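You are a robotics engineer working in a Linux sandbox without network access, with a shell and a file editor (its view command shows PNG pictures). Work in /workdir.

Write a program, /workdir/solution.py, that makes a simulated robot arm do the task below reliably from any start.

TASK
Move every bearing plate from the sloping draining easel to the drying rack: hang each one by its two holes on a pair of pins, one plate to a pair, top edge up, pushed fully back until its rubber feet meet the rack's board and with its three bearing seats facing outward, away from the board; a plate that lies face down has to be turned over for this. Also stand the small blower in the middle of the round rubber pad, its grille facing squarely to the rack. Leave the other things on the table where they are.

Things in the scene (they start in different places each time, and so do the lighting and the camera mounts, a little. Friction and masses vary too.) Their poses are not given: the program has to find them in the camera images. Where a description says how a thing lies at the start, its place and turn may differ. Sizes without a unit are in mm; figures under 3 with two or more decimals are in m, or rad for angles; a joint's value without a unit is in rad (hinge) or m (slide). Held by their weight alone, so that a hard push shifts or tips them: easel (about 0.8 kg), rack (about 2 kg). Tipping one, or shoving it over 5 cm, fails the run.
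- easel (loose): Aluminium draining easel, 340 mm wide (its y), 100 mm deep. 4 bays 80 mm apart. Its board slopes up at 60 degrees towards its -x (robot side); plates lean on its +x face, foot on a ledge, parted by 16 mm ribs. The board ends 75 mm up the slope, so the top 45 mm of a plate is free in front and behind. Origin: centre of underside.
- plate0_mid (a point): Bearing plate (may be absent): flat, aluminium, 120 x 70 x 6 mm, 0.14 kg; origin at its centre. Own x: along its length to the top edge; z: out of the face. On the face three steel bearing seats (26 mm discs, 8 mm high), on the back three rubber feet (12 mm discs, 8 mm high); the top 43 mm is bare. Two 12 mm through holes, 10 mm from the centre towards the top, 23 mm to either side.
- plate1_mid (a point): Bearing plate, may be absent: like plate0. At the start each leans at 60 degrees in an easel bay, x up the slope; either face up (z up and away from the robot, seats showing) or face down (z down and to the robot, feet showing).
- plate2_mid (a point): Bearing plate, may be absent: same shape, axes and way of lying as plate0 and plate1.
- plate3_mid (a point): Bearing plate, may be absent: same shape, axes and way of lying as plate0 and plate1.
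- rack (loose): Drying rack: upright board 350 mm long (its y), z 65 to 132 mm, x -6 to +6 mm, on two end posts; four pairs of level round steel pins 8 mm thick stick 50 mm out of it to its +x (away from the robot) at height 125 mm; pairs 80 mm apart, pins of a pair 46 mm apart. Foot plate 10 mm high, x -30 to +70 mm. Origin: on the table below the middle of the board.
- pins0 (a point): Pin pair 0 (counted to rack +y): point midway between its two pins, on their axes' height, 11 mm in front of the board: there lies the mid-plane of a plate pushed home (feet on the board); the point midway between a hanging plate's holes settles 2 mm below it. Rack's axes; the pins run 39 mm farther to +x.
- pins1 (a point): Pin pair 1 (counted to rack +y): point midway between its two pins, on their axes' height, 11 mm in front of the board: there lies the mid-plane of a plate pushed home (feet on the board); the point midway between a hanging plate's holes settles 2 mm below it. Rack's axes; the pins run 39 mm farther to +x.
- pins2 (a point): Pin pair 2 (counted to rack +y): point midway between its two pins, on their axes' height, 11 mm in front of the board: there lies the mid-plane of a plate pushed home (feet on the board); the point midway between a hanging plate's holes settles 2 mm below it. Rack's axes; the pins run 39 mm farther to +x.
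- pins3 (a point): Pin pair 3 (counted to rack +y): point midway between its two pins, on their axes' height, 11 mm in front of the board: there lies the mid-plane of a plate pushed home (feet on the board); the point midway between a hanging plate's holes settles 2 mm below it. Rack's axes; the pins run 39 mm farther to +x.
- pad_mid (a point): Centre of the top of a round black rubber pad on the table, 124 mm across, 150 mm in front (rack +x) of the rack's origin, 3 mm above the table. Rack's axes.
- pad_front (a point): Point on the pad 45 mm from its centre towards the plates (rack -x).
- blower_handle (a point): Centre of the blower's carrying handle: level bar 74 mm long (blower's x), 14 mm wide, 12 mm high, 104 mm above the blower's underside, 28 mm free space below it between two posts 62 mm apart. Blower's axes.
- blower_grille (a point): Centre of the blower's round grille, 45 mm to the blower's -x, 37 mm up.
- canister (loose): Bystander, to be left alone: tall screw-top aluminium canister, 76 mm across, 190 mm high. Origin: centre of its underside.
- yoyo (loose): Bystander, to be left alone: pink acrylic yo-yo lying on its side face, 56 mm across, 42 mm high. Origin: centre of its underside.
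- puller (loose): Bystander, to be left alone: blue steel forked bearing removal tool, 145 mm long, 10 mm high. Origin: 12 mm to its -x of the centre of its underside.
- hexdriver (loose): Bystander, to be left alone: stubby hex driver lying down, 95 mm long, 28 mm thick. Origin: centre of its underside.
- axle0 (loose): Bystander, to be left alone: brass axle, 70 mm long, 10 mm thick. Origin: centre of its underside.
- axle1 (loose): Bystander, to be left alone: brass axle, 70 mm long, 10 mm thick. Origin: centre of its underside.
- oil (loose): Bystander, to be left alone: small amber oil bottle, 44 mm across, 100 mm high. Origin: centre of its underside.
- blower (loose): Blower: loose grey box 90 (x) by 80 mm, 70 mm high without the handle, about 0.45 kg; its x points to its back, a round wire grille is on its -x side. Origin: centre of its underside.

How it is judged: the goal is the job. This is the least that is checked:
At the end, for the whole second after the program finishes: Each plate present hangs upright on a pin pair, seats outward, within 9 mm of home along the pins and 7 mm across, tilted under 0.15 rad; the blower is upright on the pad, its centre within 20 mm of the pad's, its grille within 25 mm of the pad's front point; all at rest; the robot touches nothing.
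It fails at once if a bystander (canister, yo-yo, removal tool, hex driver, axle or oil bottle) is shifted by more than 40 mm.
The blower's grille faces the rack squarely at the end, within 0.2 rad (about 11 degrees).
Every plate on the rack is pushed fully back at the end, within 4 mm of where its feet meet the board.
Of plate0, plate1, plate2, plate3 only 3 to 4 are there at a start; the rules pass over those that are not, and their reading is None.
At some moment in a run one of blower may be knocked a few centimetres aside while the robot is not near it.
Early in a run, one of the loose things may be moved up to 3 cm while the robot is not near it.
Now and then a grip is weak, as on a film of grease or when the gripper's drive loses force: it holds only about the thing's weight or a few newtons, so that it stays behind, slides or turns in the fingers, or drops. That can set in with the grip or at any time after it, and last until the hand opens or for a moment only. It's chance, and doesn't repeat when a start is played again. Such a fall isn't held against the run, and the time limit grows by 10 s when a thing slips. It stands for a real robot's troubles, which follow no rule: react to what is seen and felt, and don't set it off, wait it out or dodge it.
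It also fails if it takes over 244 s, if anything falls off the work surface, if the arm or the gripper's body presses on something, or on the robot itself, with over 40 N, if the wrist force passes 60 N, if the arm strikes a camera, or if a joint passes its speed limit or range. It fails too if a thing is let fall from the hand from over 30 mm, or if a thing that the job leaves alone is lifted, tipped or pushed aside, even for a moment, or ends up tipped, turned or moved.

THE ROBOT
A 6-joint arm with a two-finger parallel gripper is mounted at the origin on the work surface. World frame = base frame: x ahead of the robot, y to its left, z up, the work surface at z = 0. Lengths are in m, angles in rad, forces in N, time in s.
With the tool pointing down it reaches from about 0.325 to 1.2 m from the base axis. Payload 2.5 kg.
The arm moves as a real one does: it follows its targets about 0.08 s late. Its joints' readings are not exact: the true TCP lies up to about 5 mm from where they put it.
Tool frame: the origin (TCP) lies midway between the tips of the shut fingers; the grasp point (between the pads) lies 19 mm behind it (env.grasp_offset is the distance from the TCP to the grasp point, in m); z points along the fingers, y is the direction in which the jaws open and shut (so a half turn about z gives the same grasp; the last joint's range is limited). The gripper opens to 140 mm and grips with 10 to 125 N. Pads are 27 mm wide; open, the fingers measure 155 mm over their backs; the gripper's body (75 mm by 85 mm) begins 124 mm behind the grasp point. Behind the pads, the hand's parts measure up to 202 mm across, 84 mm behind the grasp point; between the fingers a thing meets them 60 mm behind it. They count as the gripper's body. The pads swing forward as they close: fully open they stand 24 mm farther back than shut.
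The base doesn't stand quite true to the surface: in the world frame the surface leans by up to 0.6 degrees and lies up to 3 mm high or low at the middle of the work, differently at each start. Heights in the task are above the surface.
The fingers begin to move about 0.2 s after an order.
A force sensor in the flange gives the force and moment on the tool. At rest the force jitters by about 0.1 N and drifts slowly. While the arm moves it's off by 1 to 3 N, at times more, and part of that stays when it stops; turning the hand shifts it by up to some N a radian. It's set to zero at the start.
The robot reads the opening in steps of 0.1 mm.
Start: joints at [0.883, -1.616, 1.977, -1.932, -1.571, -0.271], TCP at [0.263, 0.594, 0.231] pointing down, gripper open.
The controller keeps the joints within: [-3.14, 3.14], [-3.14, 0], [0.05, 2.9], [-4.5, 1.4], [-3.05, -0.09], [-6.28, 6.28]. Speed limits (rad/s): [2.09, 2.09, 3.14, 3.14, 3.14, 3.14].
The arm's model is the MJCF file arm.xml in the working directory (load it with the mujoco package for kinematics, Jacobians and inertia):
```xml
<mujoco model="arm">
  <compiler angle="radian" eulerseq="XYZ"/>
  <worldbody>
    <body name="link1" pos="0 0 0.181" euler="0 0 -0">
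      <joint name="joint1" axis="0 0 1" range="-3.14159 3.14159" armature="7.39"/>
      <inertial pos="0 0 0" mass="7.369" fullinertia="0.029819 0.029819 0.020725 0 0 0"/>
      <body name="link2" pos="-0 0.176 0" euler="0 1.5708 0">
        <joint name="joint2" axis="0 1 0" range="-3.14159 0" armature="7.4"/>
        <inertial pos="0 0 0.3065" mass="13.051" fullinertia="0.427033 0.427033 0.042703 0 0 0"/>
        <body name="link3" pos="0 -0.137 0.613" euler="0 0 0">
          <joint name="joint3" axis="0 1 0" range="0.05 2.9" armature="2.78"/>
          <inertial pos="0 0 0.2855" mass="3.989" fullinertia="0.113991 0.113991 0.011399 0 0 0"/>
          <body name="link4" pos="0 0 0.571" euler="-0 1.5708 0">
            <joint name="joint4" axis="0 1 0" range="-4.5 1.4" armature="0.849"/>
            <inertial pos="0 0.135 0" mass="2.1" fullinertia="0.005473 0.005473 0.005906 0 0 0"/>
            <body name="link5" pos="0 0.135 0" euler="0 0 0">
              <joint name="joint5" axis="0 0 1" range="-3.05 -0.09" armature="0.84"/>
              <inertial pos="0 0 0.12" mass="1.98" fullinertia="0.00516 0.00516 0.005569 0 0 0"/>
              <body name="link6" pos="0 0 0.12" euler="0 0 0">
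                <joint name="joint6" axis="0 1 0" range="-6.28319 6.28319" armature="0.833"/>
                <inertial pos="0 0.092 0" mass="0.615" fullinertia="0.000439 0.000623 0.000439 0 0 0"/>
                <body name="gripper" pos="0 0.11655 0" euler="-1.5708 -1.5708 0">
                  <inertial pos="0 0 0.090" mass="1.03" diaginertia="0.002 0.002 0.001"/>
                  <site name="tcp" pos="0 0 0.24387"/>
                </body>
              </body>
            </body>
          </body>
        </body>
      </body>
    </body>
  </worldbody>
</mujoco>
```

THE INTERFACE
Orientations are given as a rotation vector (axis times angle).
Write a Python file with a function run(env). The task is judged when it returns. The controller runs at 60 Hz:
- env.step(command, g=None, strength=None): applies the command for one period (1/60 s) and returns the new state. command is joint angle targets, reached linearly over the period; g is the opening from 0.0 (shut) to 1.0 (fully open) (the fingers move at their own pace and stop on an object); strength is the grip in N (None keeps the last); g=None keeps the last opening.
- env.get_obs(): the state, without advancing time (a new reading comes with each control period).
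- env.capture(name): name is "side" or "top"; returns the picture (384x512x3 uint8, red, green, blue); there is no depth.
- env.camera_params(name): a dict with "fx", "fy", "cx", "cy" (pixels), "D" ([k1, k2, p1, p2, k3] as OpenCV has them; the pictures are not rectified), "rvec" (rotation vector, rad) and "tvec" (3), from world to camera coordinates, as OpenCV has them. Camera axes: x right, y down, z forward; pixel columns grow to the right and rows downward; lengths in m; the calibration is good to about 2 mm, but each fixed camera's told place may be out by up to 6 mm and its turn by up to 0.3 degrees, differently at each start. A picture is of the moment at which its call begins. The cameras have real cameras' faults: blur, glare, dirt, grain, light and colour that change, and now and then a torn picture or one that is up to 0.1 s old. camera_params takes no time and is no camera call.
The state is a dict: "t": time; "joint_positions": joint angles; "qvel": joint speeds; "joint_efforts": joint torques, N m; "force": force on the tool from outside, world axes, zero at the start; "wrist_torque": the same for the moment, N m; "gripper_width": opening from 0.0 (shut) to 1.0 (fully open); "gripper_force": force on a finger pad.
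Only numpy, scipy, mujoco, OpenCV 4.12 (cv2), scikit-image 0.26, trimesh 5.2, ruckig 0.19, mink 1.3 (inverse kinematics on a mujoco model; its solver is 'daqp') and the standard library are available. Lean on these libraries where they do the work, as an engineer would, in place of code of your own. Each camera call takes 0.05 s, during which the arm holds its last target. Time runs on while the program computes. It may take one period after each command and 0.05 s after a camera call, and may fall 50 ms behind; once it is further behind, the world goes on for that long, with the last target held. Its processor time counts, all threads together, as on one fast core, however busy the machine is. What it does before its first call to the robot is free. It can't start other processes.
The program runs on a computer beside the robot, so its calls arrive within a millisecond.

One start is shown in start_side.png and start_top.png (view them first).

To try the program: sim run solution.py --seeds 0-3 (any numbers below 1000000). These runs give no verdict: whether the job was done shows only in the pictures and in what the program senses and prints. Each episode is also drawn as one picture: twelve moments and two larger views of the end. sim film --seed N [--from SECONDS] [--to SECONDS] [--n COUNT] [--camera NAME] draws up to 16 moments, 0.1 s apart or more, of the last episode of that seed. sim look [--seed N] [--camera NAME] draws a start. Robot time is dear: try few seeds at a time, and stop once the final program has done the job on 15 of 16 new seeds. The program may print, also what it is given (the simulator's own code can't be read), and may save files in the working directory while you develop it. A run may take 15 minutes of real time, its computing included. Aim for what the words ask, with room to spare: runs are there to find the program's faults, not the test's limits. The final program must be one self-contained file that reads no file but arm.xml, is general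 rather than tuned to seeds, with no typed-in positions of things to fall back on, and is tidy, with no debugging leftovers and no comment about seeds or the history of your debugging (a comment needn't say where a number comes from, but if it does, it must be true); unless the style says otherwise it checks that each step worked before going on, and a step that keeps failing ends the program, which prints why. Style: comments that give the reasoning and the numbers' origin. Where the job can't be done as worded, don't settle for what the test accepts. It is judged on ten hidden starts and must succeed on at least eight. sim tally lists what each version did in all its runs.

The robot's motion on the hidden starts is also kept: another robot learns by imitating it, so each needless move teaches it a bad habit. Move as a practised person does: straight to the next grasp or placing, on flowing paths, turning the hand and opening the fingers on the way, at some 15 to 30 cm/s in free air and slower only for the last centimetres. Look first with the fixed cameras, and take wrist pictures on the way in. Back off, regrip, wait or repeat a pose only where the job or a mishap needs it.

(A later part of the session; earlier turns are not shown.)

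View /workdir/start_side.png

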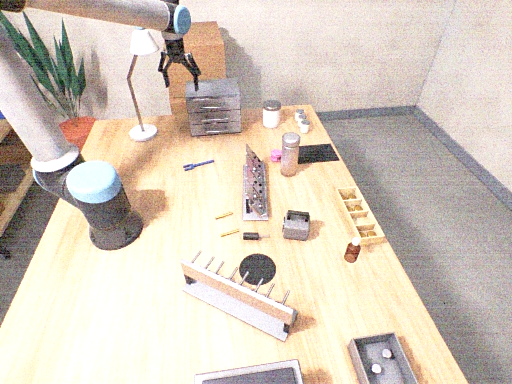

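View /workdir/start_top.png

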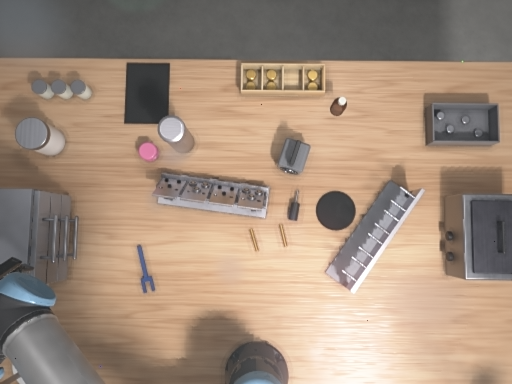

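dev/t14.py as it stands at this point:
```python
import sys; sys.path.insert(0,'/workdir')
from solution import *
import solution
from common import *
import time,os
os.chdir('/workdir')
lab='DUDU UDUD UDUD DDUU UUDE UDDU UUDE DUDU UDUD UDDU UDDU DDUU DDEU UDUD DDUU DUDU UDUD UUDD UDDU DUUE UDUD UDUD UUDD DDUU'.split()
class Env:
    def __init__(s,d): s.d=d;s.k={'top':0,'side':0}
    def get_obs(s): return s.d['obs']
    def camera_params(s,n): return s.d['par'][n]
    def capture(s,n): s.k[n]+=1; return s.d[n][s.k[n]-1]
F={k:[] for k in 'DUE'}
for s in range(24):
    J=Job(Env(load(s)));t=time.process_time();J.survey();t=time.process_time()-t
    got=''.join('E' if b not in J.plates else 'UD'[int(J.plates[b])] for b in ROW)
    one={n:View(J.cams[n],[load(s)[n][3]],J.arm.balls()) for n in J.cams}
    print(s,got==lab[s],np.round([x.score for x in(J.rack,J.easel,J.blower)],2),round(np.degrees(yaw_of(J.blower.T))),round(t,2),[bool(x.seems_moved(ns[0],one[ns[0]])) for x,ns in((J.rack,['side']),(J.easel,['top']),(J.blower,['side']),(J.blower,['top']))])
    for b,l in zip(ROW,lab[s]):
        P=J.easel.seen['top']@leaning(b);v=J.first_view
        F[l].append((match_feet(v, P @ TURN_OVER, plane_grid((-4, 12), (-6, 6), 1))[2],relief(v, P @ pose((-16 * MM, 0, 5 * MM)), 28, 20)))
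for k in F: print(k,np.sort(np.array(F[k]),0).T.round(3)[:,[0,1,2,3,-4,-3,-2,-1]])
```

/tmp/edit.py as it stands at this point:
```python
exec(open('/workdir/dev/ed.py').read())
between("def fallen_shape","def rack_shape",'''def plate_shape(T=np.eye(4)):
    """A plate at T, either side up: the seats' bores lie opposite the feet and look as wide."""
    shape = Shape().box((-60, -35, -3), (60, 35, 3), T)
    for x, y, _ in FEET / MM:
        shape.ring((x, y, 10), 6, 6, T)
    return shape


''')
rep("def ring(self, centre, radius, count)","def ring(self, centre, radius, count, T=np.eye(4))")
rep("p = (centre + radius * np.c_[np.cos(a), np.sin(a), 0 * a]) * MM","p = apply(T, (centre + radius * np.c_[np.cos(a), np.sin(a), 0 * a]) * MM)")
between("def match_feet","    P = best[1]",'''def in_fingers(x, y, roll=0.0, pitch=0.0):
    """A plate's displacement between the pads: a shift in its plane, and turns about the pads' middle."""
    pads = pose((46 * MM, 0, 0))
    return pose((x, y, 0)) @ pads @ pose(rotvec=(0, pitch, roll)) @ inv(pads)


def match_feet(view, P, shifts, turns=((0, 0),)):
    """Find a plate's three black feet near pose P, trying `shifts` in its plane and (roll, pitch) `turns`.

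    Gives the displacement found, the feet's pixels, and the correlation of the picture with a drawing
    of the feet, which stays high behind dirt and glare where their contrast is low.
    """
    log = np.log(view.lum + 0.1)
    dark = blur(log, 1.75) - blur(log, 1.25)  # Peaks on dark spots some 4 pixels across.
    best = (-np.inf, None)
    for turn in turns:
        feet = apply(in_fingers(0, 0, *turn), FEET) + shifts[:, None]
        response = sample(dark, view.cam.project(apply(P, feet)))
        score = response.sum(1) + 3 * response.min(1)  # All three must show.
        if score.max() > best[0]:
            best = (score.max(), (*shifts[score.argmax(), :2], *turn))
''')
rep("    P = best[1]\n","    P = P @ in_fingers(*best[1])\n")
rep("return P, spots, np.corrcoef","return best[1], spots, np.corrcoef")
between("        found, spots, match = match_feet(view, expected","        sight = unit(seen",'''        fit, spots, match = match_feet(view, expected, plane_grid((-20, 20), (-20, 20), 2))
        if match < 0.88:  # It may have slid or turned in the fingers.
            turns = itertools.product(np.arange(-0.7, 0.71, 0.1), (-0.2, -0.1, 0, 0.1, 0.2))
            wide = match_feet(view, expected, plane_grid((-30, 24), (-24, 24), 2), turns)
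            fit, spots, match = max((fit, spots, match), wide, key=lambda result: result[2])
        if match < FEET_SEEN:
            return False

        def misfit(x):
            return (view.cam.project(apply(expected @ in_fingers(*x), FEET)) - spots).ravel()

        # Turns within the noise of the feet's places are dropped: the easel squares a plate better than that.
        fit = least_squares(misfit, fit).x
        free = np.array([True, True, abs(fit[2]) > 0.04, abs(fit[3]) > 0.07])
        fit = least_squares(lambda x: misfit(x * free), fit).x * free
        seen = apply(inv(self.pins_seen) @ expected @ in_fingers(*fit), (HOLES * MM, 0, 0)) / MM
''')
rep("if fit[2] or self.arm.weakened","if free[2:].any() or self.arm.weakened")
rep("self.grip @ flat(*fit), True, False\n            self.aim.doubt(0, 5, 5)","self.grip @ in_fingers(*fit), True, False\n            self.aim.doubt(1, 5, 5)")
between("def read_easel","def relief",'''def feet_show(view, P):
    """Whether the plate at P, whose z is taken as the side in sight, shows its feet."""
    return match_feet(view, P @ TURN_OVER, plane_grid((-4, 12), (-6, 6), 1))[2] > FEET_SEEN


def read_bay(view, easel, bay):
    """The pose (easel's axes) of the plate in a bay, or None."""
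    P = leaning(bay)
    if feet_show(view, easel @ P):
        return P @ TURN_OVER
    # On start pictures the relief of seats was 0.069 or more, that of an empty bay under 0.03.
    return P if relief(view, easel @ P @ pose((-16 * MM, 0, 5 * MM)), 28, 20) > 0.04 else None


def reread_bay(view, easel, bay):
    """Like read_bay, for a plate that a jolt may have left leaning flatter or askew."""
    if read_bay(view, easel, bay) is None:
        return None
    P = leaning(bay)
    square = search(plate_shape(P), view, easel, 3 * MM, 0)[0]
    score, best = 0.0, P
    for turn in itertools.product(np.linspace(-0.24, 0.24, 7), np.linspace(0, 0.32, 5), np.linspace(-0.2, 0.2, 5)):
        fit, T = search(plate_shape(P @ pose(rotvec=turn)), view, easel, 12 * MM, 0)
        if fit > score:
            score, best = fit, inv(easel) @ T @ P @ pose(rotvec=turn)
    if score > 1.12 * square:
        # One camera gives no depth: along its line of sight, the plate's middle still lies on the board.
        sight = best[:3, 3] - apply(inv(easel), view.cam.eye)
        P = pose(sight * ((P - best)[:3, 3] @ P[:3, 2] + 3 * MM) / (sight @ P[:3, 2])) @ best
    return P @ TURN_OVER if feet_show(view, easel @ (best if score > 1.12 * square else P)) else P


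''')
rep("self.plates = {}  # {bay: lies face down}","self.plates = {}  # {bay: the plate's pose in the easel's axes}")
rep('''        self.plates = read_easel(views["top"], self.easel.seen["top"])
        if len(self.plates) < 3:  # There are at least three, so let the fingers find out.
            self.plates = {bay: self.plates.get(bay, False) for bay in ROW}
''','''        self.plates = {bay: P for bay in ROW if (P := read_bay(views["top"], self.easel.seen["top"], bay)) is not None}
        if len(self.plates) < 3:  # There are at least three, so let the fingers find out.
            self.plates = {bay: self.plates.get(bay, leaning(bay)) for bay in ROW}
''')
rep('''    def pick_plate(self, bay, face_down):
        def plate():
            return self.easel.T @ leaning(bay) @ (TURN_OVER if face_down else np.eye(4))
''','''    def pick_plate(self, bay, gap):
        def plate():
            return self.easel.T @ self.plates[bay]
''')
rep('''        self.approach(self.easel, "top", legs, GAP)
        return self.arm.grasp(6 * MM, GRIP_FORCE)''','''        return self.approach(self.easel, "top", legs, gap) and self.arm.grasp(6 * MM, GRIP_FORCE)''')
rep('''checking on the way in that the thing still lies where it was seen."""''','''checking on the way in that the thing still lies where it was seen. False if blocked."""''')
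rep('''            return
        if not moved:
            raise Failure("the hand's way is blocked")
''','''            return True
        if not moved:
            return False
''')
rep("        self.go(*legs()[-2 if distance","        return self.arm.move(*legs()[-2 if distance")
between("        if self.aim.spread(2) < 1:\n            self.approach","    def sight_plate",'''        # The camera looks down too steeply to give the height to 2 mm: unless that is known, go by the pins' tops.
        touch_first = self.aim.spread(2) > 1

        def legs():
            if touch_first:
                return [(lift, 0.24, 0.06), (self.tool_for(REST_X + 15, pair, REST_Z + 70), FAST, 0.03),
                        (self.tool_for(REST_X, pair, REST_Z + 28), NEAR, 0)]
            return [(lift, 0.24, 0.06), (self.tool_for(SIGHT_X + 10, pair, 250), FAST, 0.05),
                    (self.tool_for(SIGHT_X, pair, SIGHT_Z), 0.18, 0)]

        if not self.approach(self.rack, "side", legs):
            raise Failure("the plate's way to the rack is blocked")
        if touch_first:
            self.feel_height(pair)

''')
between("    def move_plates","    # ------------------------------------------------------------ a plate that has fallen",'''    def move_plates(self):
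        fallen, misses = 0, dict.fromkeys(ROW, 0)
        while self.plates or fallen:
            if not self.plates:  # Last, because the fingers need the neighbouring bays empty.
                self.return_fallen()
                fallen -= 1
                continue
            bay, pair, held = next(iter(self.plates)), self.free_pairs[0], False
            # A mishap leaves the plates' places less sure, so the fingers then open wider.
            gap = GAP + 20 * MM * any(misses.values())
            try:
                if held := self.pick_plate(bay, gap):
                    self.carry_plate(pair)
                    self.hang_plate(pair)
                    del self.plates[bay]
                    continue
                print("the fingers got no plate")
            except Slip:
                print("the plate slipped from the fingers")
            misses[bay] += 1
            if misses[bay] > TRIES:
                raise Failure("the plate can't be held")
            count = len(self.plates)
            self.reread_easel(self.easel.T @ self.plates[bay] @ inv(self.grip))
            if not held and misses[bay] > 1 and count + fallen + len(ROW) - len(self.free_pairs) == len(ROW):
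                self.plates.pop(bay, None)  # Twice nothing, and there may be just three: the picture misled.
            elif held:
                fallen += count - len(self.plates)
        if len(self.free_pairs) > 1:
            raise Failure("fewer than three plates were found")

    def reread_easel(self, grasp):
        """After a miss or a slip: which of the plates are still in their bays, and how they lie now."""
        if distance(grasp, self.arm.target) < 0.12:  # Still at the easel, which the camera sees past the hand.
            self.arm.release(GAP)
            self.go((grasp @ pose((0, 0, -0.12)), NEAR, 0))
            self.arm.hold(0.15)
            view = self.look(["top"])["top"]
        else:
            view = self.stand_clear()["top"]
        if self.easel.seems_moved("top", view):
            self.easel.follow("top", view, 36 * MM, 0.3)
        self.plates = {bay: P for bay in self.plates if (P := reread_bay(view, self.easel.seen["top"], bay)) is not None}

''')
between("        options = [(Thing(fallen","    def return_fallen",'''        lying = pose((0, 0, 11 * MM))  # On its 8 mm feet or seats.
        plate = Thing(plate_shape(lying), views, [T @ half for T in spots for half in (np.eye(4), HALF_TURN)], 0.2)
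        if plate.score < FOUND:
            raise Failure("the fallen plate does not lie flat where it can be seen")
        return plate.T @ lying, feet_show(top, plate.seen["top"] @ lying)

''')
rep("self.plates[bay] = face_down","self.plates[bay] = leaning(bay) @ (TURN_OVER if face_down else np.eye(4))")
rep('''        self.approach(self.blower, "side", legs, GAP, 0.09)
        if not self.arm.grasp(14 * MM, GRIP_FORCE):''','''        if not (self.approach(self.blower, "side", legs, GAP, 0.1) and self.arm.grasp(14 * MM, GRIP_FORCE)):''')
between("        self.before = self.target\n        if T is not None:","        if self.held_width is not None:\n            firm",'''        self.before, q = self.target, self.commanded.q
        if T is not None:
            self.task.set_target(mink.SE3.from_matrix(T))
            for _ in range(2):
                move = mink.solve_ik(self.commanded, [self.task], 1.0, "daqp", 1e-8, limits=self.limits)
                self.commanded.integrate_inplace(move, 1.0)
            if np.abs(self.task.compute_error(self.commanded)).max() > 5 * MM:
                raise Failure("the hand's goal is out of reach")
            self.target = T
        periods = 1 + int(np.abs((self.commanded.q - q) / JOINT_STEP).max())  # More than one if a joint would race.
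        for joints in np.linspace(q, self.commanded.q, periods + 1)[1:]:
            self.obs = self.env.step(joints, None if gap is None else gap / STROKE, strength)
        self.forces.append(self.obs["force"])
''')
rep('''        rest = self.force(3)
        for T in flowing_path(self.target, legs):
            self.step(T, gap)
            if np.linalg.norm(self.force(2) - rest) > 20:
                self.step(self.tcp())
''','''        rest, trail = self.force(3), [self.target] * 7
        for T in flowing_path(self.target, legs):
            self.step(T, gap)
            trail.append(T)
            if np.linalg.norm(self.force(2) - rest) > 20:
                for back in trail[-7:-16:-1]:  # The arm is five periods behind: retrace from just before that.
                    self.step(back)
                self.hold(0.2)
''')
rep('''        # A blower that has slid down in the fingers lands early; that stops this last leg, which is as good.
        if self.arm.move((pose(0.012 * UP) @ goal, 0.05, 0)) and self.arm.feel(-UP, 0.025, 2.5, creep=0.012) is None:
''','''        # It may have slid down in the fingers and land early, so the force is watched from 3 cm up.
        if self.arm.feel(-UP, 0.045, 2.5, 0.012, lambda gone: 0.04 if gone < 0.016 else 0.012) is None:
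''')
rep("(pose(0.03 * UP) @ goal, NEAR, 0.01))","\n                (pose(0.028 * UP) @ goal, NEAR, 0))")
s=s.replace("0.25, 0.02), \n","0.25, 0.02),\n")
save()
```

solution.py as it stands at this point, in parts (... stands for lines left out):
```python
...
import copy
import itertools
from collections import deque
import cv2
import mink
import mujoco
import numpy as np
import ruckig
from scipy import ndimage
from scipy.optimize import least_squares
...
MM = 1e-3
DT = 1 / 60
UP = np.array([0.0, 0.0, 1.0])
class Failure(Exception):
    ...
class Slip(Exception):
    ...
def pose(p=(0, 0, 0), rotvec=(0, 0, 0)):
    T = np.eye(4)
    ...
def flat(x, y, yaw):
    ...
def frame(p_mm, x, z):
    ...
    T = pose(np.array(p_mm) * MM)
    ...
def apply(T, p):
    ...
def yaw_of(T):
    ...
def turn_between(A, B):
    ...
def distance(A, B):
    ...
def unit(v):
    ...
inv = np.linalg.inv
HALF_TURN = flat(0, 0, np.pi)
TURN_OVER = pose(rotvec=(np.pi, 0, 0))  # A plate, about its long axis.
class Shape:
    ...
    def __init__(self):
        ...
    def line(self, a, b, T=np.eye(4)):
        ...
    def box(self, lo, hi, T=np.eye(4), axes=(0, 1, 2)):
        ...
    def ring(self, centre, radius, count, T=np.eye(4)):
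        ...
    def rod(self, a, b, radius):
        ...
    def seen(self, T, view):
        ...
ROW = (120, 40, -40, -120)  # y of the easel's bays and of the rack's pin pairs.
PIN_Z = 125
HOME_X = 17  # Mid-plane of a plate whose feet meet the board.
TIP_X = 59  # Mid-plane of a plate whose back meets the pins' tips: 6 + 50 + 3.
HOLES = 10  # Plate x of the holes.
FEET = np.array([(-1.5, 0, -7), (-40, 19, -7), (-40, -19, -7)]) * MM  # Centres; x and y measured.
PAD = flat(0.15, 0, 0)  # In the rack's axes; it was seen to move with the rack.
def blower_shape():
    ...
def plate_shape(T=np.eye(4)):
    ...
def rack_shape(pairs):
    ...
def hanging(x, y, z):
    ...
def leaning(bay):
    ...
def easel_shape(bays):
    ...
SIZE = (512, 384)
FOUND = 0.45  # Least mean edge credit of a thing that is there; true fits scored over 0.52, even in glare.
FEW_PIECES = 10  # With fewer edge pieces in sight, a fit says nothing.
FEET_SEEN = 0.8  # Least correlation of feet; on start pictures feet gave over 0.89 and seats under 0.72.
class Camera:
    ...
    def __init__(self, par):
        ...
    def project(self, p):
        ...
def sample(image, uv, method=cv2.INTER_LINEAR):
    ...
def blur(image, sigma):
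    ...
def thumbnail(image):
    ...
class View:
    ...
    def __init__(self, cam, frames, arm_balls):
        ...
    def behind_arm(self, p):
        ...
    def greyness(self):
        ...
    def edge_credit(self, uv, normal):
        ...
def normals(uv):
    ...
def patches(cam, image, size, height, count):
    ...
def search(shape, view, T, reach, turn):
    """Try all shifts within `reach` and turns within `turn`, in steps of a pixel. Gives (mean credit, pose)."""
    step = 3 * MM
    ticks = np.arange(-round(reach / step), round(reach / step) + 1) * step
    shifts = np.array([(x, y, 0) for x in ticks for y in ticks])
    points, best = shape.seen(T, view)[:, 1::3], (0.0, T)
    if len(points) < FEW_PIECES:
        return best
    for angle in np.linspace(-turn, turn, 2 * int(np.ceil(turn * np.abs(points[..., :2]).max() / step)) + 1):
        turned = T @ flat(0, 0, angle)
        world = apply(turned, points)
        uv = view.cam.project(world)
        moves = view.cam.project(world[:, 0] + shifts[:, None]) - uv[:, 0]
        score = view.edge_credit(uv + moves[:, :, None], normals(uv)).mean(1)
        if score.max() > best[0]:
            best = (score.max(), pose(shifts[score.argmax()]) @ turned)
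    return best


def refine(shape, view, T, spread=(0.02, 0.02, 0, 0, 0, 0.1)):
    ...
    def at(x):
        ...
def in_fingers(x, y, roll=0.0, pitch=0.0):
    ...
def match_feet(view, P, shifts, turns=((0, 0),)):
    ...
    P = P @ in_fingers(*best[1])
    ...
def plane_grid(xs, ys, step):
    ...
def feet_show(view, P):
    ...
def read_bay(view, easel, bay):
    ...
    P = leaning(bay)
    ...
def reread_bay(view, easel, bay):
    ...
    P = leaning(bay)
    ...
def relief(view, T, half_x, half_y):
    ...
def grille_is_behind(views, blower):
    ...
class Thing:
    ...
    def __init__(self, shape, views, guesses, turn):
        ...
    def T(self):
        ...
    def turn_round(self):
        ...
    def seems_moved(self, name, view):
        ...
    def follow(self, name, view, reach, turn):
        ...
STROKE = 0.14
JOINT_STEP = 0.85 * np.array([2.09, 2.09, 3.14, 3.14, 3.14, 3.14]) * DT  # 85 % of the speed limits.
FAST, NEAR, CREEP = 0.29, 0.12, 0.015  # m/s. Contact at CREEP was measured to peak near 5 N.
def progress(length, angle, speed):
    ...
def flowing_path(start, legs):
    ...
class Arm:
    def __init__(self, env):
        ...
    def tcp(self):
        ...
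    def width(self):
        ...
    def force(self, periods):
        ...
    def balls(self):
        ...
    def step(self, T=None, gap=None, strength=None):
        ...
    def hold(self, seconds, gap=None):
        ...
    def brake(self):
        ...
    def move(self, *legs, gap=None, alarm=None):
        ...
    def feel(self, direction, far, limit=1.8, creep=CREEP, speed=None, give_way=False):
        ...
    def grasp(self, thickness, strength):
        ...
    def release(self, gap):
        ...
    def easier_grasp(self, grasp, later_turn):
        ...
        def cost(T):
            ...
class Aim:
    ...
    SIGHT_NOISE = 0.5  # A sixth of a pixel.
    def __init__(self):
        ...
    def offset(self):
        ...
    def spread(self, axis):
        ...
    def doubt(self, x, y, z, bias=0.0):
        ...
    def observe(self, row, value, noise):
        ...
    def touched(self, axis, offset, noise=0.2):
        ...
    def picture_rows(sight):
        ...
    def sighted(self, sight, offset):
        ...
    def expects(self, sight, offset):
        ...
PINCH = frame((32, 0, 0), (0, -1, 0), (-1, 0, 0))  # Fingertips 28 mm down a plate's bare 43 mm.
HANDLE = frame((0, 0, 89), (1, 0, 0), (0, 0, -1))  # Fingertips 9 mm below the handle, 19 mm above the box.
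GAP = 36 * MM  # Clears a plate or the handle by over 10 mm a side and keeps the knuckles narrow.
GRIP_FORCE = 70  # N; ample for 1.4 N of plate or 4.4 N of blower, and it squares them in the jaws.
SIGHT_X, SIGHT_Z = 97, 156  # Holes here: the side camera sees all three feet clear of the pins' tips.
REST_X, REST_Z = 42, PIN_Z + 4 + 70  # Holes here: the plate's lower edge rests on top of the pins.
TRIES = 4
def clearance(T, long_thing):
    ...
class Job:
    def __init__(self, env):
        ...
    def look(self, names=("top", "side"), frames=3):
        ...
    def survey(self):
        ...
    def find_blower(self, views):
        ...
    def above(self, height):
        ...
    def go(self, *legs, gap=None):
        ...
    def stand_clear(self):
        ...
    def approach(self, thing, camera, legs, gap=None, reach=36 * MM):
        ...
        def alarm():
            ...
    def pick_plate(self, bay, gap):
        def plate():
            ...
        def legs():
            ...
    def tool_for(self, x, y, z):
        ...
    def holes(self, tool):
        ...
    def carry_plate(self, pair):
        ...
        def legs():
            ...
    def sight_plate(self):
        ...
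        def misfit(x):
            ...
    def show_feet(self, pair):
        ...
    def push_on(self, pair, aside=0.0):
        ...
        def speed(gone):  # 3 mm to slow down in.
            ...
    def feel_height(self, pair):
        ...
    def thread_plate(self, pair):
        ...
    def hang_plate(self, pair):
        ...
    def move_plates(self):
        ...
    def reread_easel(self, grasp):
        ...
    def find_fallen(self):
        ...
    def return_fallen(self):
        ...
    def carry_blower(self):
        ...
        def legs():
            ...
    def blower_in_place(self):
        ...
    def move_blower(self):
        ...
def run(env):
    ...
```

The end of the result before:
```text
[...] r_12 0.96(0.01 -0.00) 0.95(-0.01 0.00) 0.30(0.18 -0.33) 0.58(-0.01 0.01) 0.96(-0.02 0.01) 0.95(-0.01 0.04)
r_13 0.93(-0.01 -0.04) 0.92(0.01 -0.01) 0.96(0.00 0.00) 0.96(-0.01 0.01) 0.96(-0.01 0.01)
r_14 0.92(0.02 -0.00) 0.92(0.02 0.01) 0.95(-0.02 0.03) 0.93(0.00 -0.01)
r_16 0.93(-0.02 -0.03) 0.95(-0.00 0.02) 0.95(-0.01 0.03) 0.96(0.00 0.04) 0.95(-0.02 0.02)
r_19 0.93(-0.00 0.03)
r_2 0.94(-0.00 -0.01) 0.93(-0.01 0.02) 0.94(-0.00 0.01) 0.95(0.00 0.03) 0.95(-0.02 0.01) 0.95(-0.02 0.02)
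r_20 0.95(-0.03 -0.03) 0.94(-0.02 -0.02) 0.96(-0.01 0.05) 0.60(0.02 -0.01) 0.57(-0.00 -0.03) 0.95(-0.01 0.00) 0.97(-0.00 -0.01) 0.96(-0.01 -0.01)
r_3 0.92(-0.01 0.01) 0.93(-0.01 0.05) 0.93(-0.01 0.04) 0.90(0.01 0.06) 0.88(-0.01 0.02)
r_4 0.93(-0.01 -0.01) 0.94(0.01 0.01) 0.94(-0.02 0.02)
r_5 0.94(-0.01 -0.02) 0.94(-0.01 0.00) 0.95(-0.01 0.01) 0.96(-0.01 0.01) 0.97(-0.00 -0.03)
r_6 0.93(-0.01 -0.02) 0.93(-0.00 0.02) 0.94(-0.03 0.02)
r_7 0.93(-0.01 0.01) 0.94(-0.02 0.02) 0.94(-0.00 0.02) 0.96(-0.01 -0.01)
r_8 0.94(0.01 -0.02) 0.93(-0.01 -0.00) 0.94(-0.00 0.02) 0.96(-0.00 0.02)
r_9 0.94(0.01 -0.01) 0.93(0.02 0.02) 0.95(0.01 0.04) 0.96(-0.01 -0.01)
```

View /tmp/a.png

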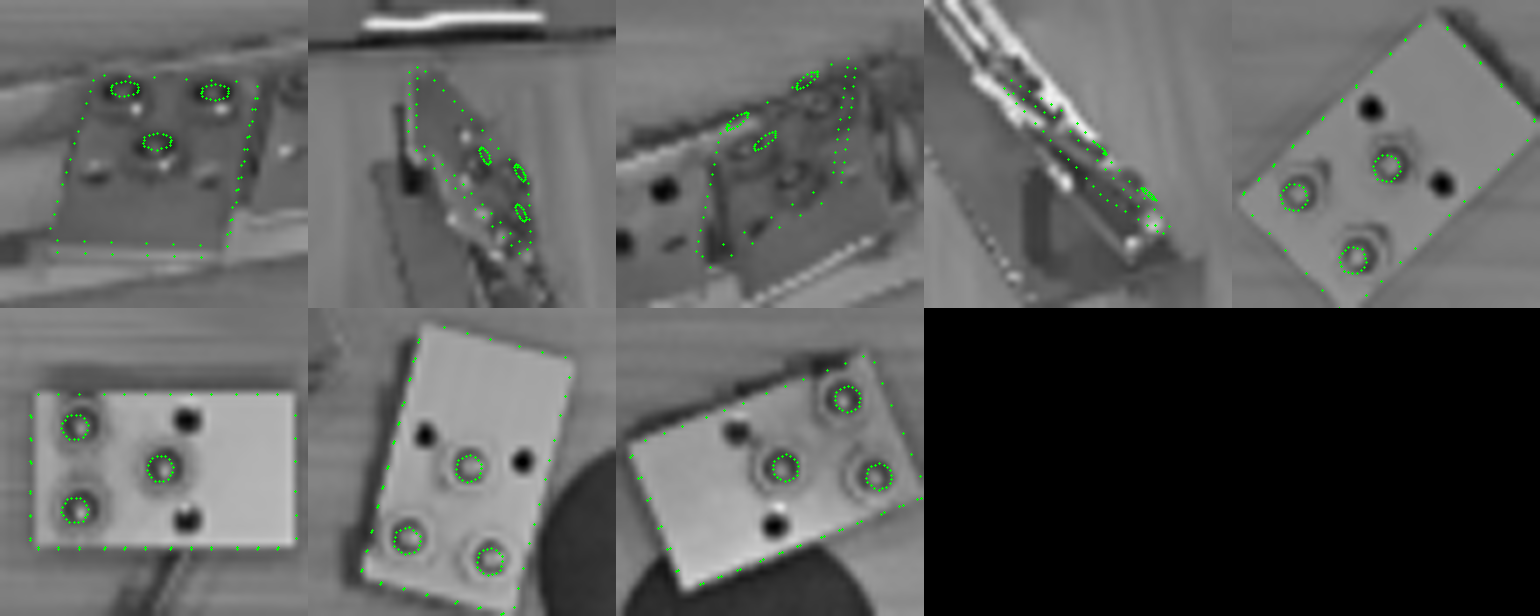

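```bash
cd /workdir; cat > /tmp/edit.py <<'E'
exec(open('/workdir/dev/ed.py').read())
rep("shifts = np.array([(x, y, 0) for x in ticks for y in ticks])","shifts = np.array([(x, y, 0) for x in ticks for y in ticks]) @ T[:3, :3].T")
rep('''"""Try all shifts within `reach` and turns within `turn`, in steps of a pixel. Gives (mean credit, pose)."""''','''"""Try shifts within `reach` in T's own x and y and turns within `turn`, a pixel apart. Gives (mean credit, pose)."""''')
between("    square = search(plate_shape(P)","def relief",'''    # A square pose is kept unless another fits clearly better. The ledge stops a plate going lower,
    # so the 12 mm search is centred 9 mm up the slope; one that is askew stands a little off the board.
    best, best_score = P, 1.12 * search(plate_shape(), view, easel @ P, 3 * MM, 0)[0]
    for turn in itertools.product(np.linspace(-0.24, 0.24, 7), np.linspace(0, 0.32, 5), np.linspace(-0.2, 0.2, 5)):
        score, T = search(plate_shape(pose(rotvec=turn)), view, easel @ P @ pose((9 * MM, 0, 3 * MM)), 12 * MM, 0)
        if score > best_score:
            best, best_score = inv(easel) @ T @ pose(rotvec=turn), score
    return best @ TURN_OVER if feet_show(view, easel @ best) else best


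''')
save()
E
python /tmp/edit.py; cd dev; sed -i '/^# in-hand/,$d' t23.py; OMP_NUM_THREADS=1 python t23.py;OMP_NUM_THREADS=1 python t14.py | awk '{printf "%s ; ", $0} NR%2==0{print ""}' | head -12
```

View /tmp/a.png

```text
19 40 False [ 3. -0.  3.] [-13.8   4.6   0. ] 0.3
19 -40 False [0. 0. 0.] [0. 0. 0.] 0.3
10 -40 True [0. 0. 0.] [0. 0. 0.] 0.27
10 -120 False [9. 0. 3.] [-4.6  4.6  5.7] 0.28
  fallen [0.62, 0.52, 0.46, 0.43] 0.30851379572155857
6 40 False [0. 0. 0.] [0. 0. 0.] 0.29
6 -40 True [0. 0. 0.] [0. 0. 0.] 0.32
4 -40 True [0. 0. 0.] [0. 0. 0.] 0.3
  fallen [0.69, 0.55, 0.51, 0.5] 0.5780727742567374
12 -120 False [0. 0. 0.] [0. 0. 0.] 0.29
  fallen [0.74, 0.59, 0.51, 0.47] 0.31046739809805385
20 -40 False [0. 0. 0.] [0. 0. 0.] 0.29
20 -120 True [0. 0. 0.] [0. 0. 0.] 0.3
  fallen [0.72, 0.58, 0.51, 0.49] 0.5870605015388031
Traceback (most recent call last):
  File "/workdir/dev/t14.py", line 16, in <module>
    got=''.join('E' if b not in J.plates else 'UD'[int(J.plates[b])] for b in ROW)
  File "/workdir/dev/t14.py", line 16, in <genexpr>
    got=''.join('E' if b not in J.plates else 'UD'[int(J.plates[b])] for b in ROW)
                                                   ~~~^^^^^^^^^^^^^
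TypeError: only length-1 arrays can be converted to Python scalars
```

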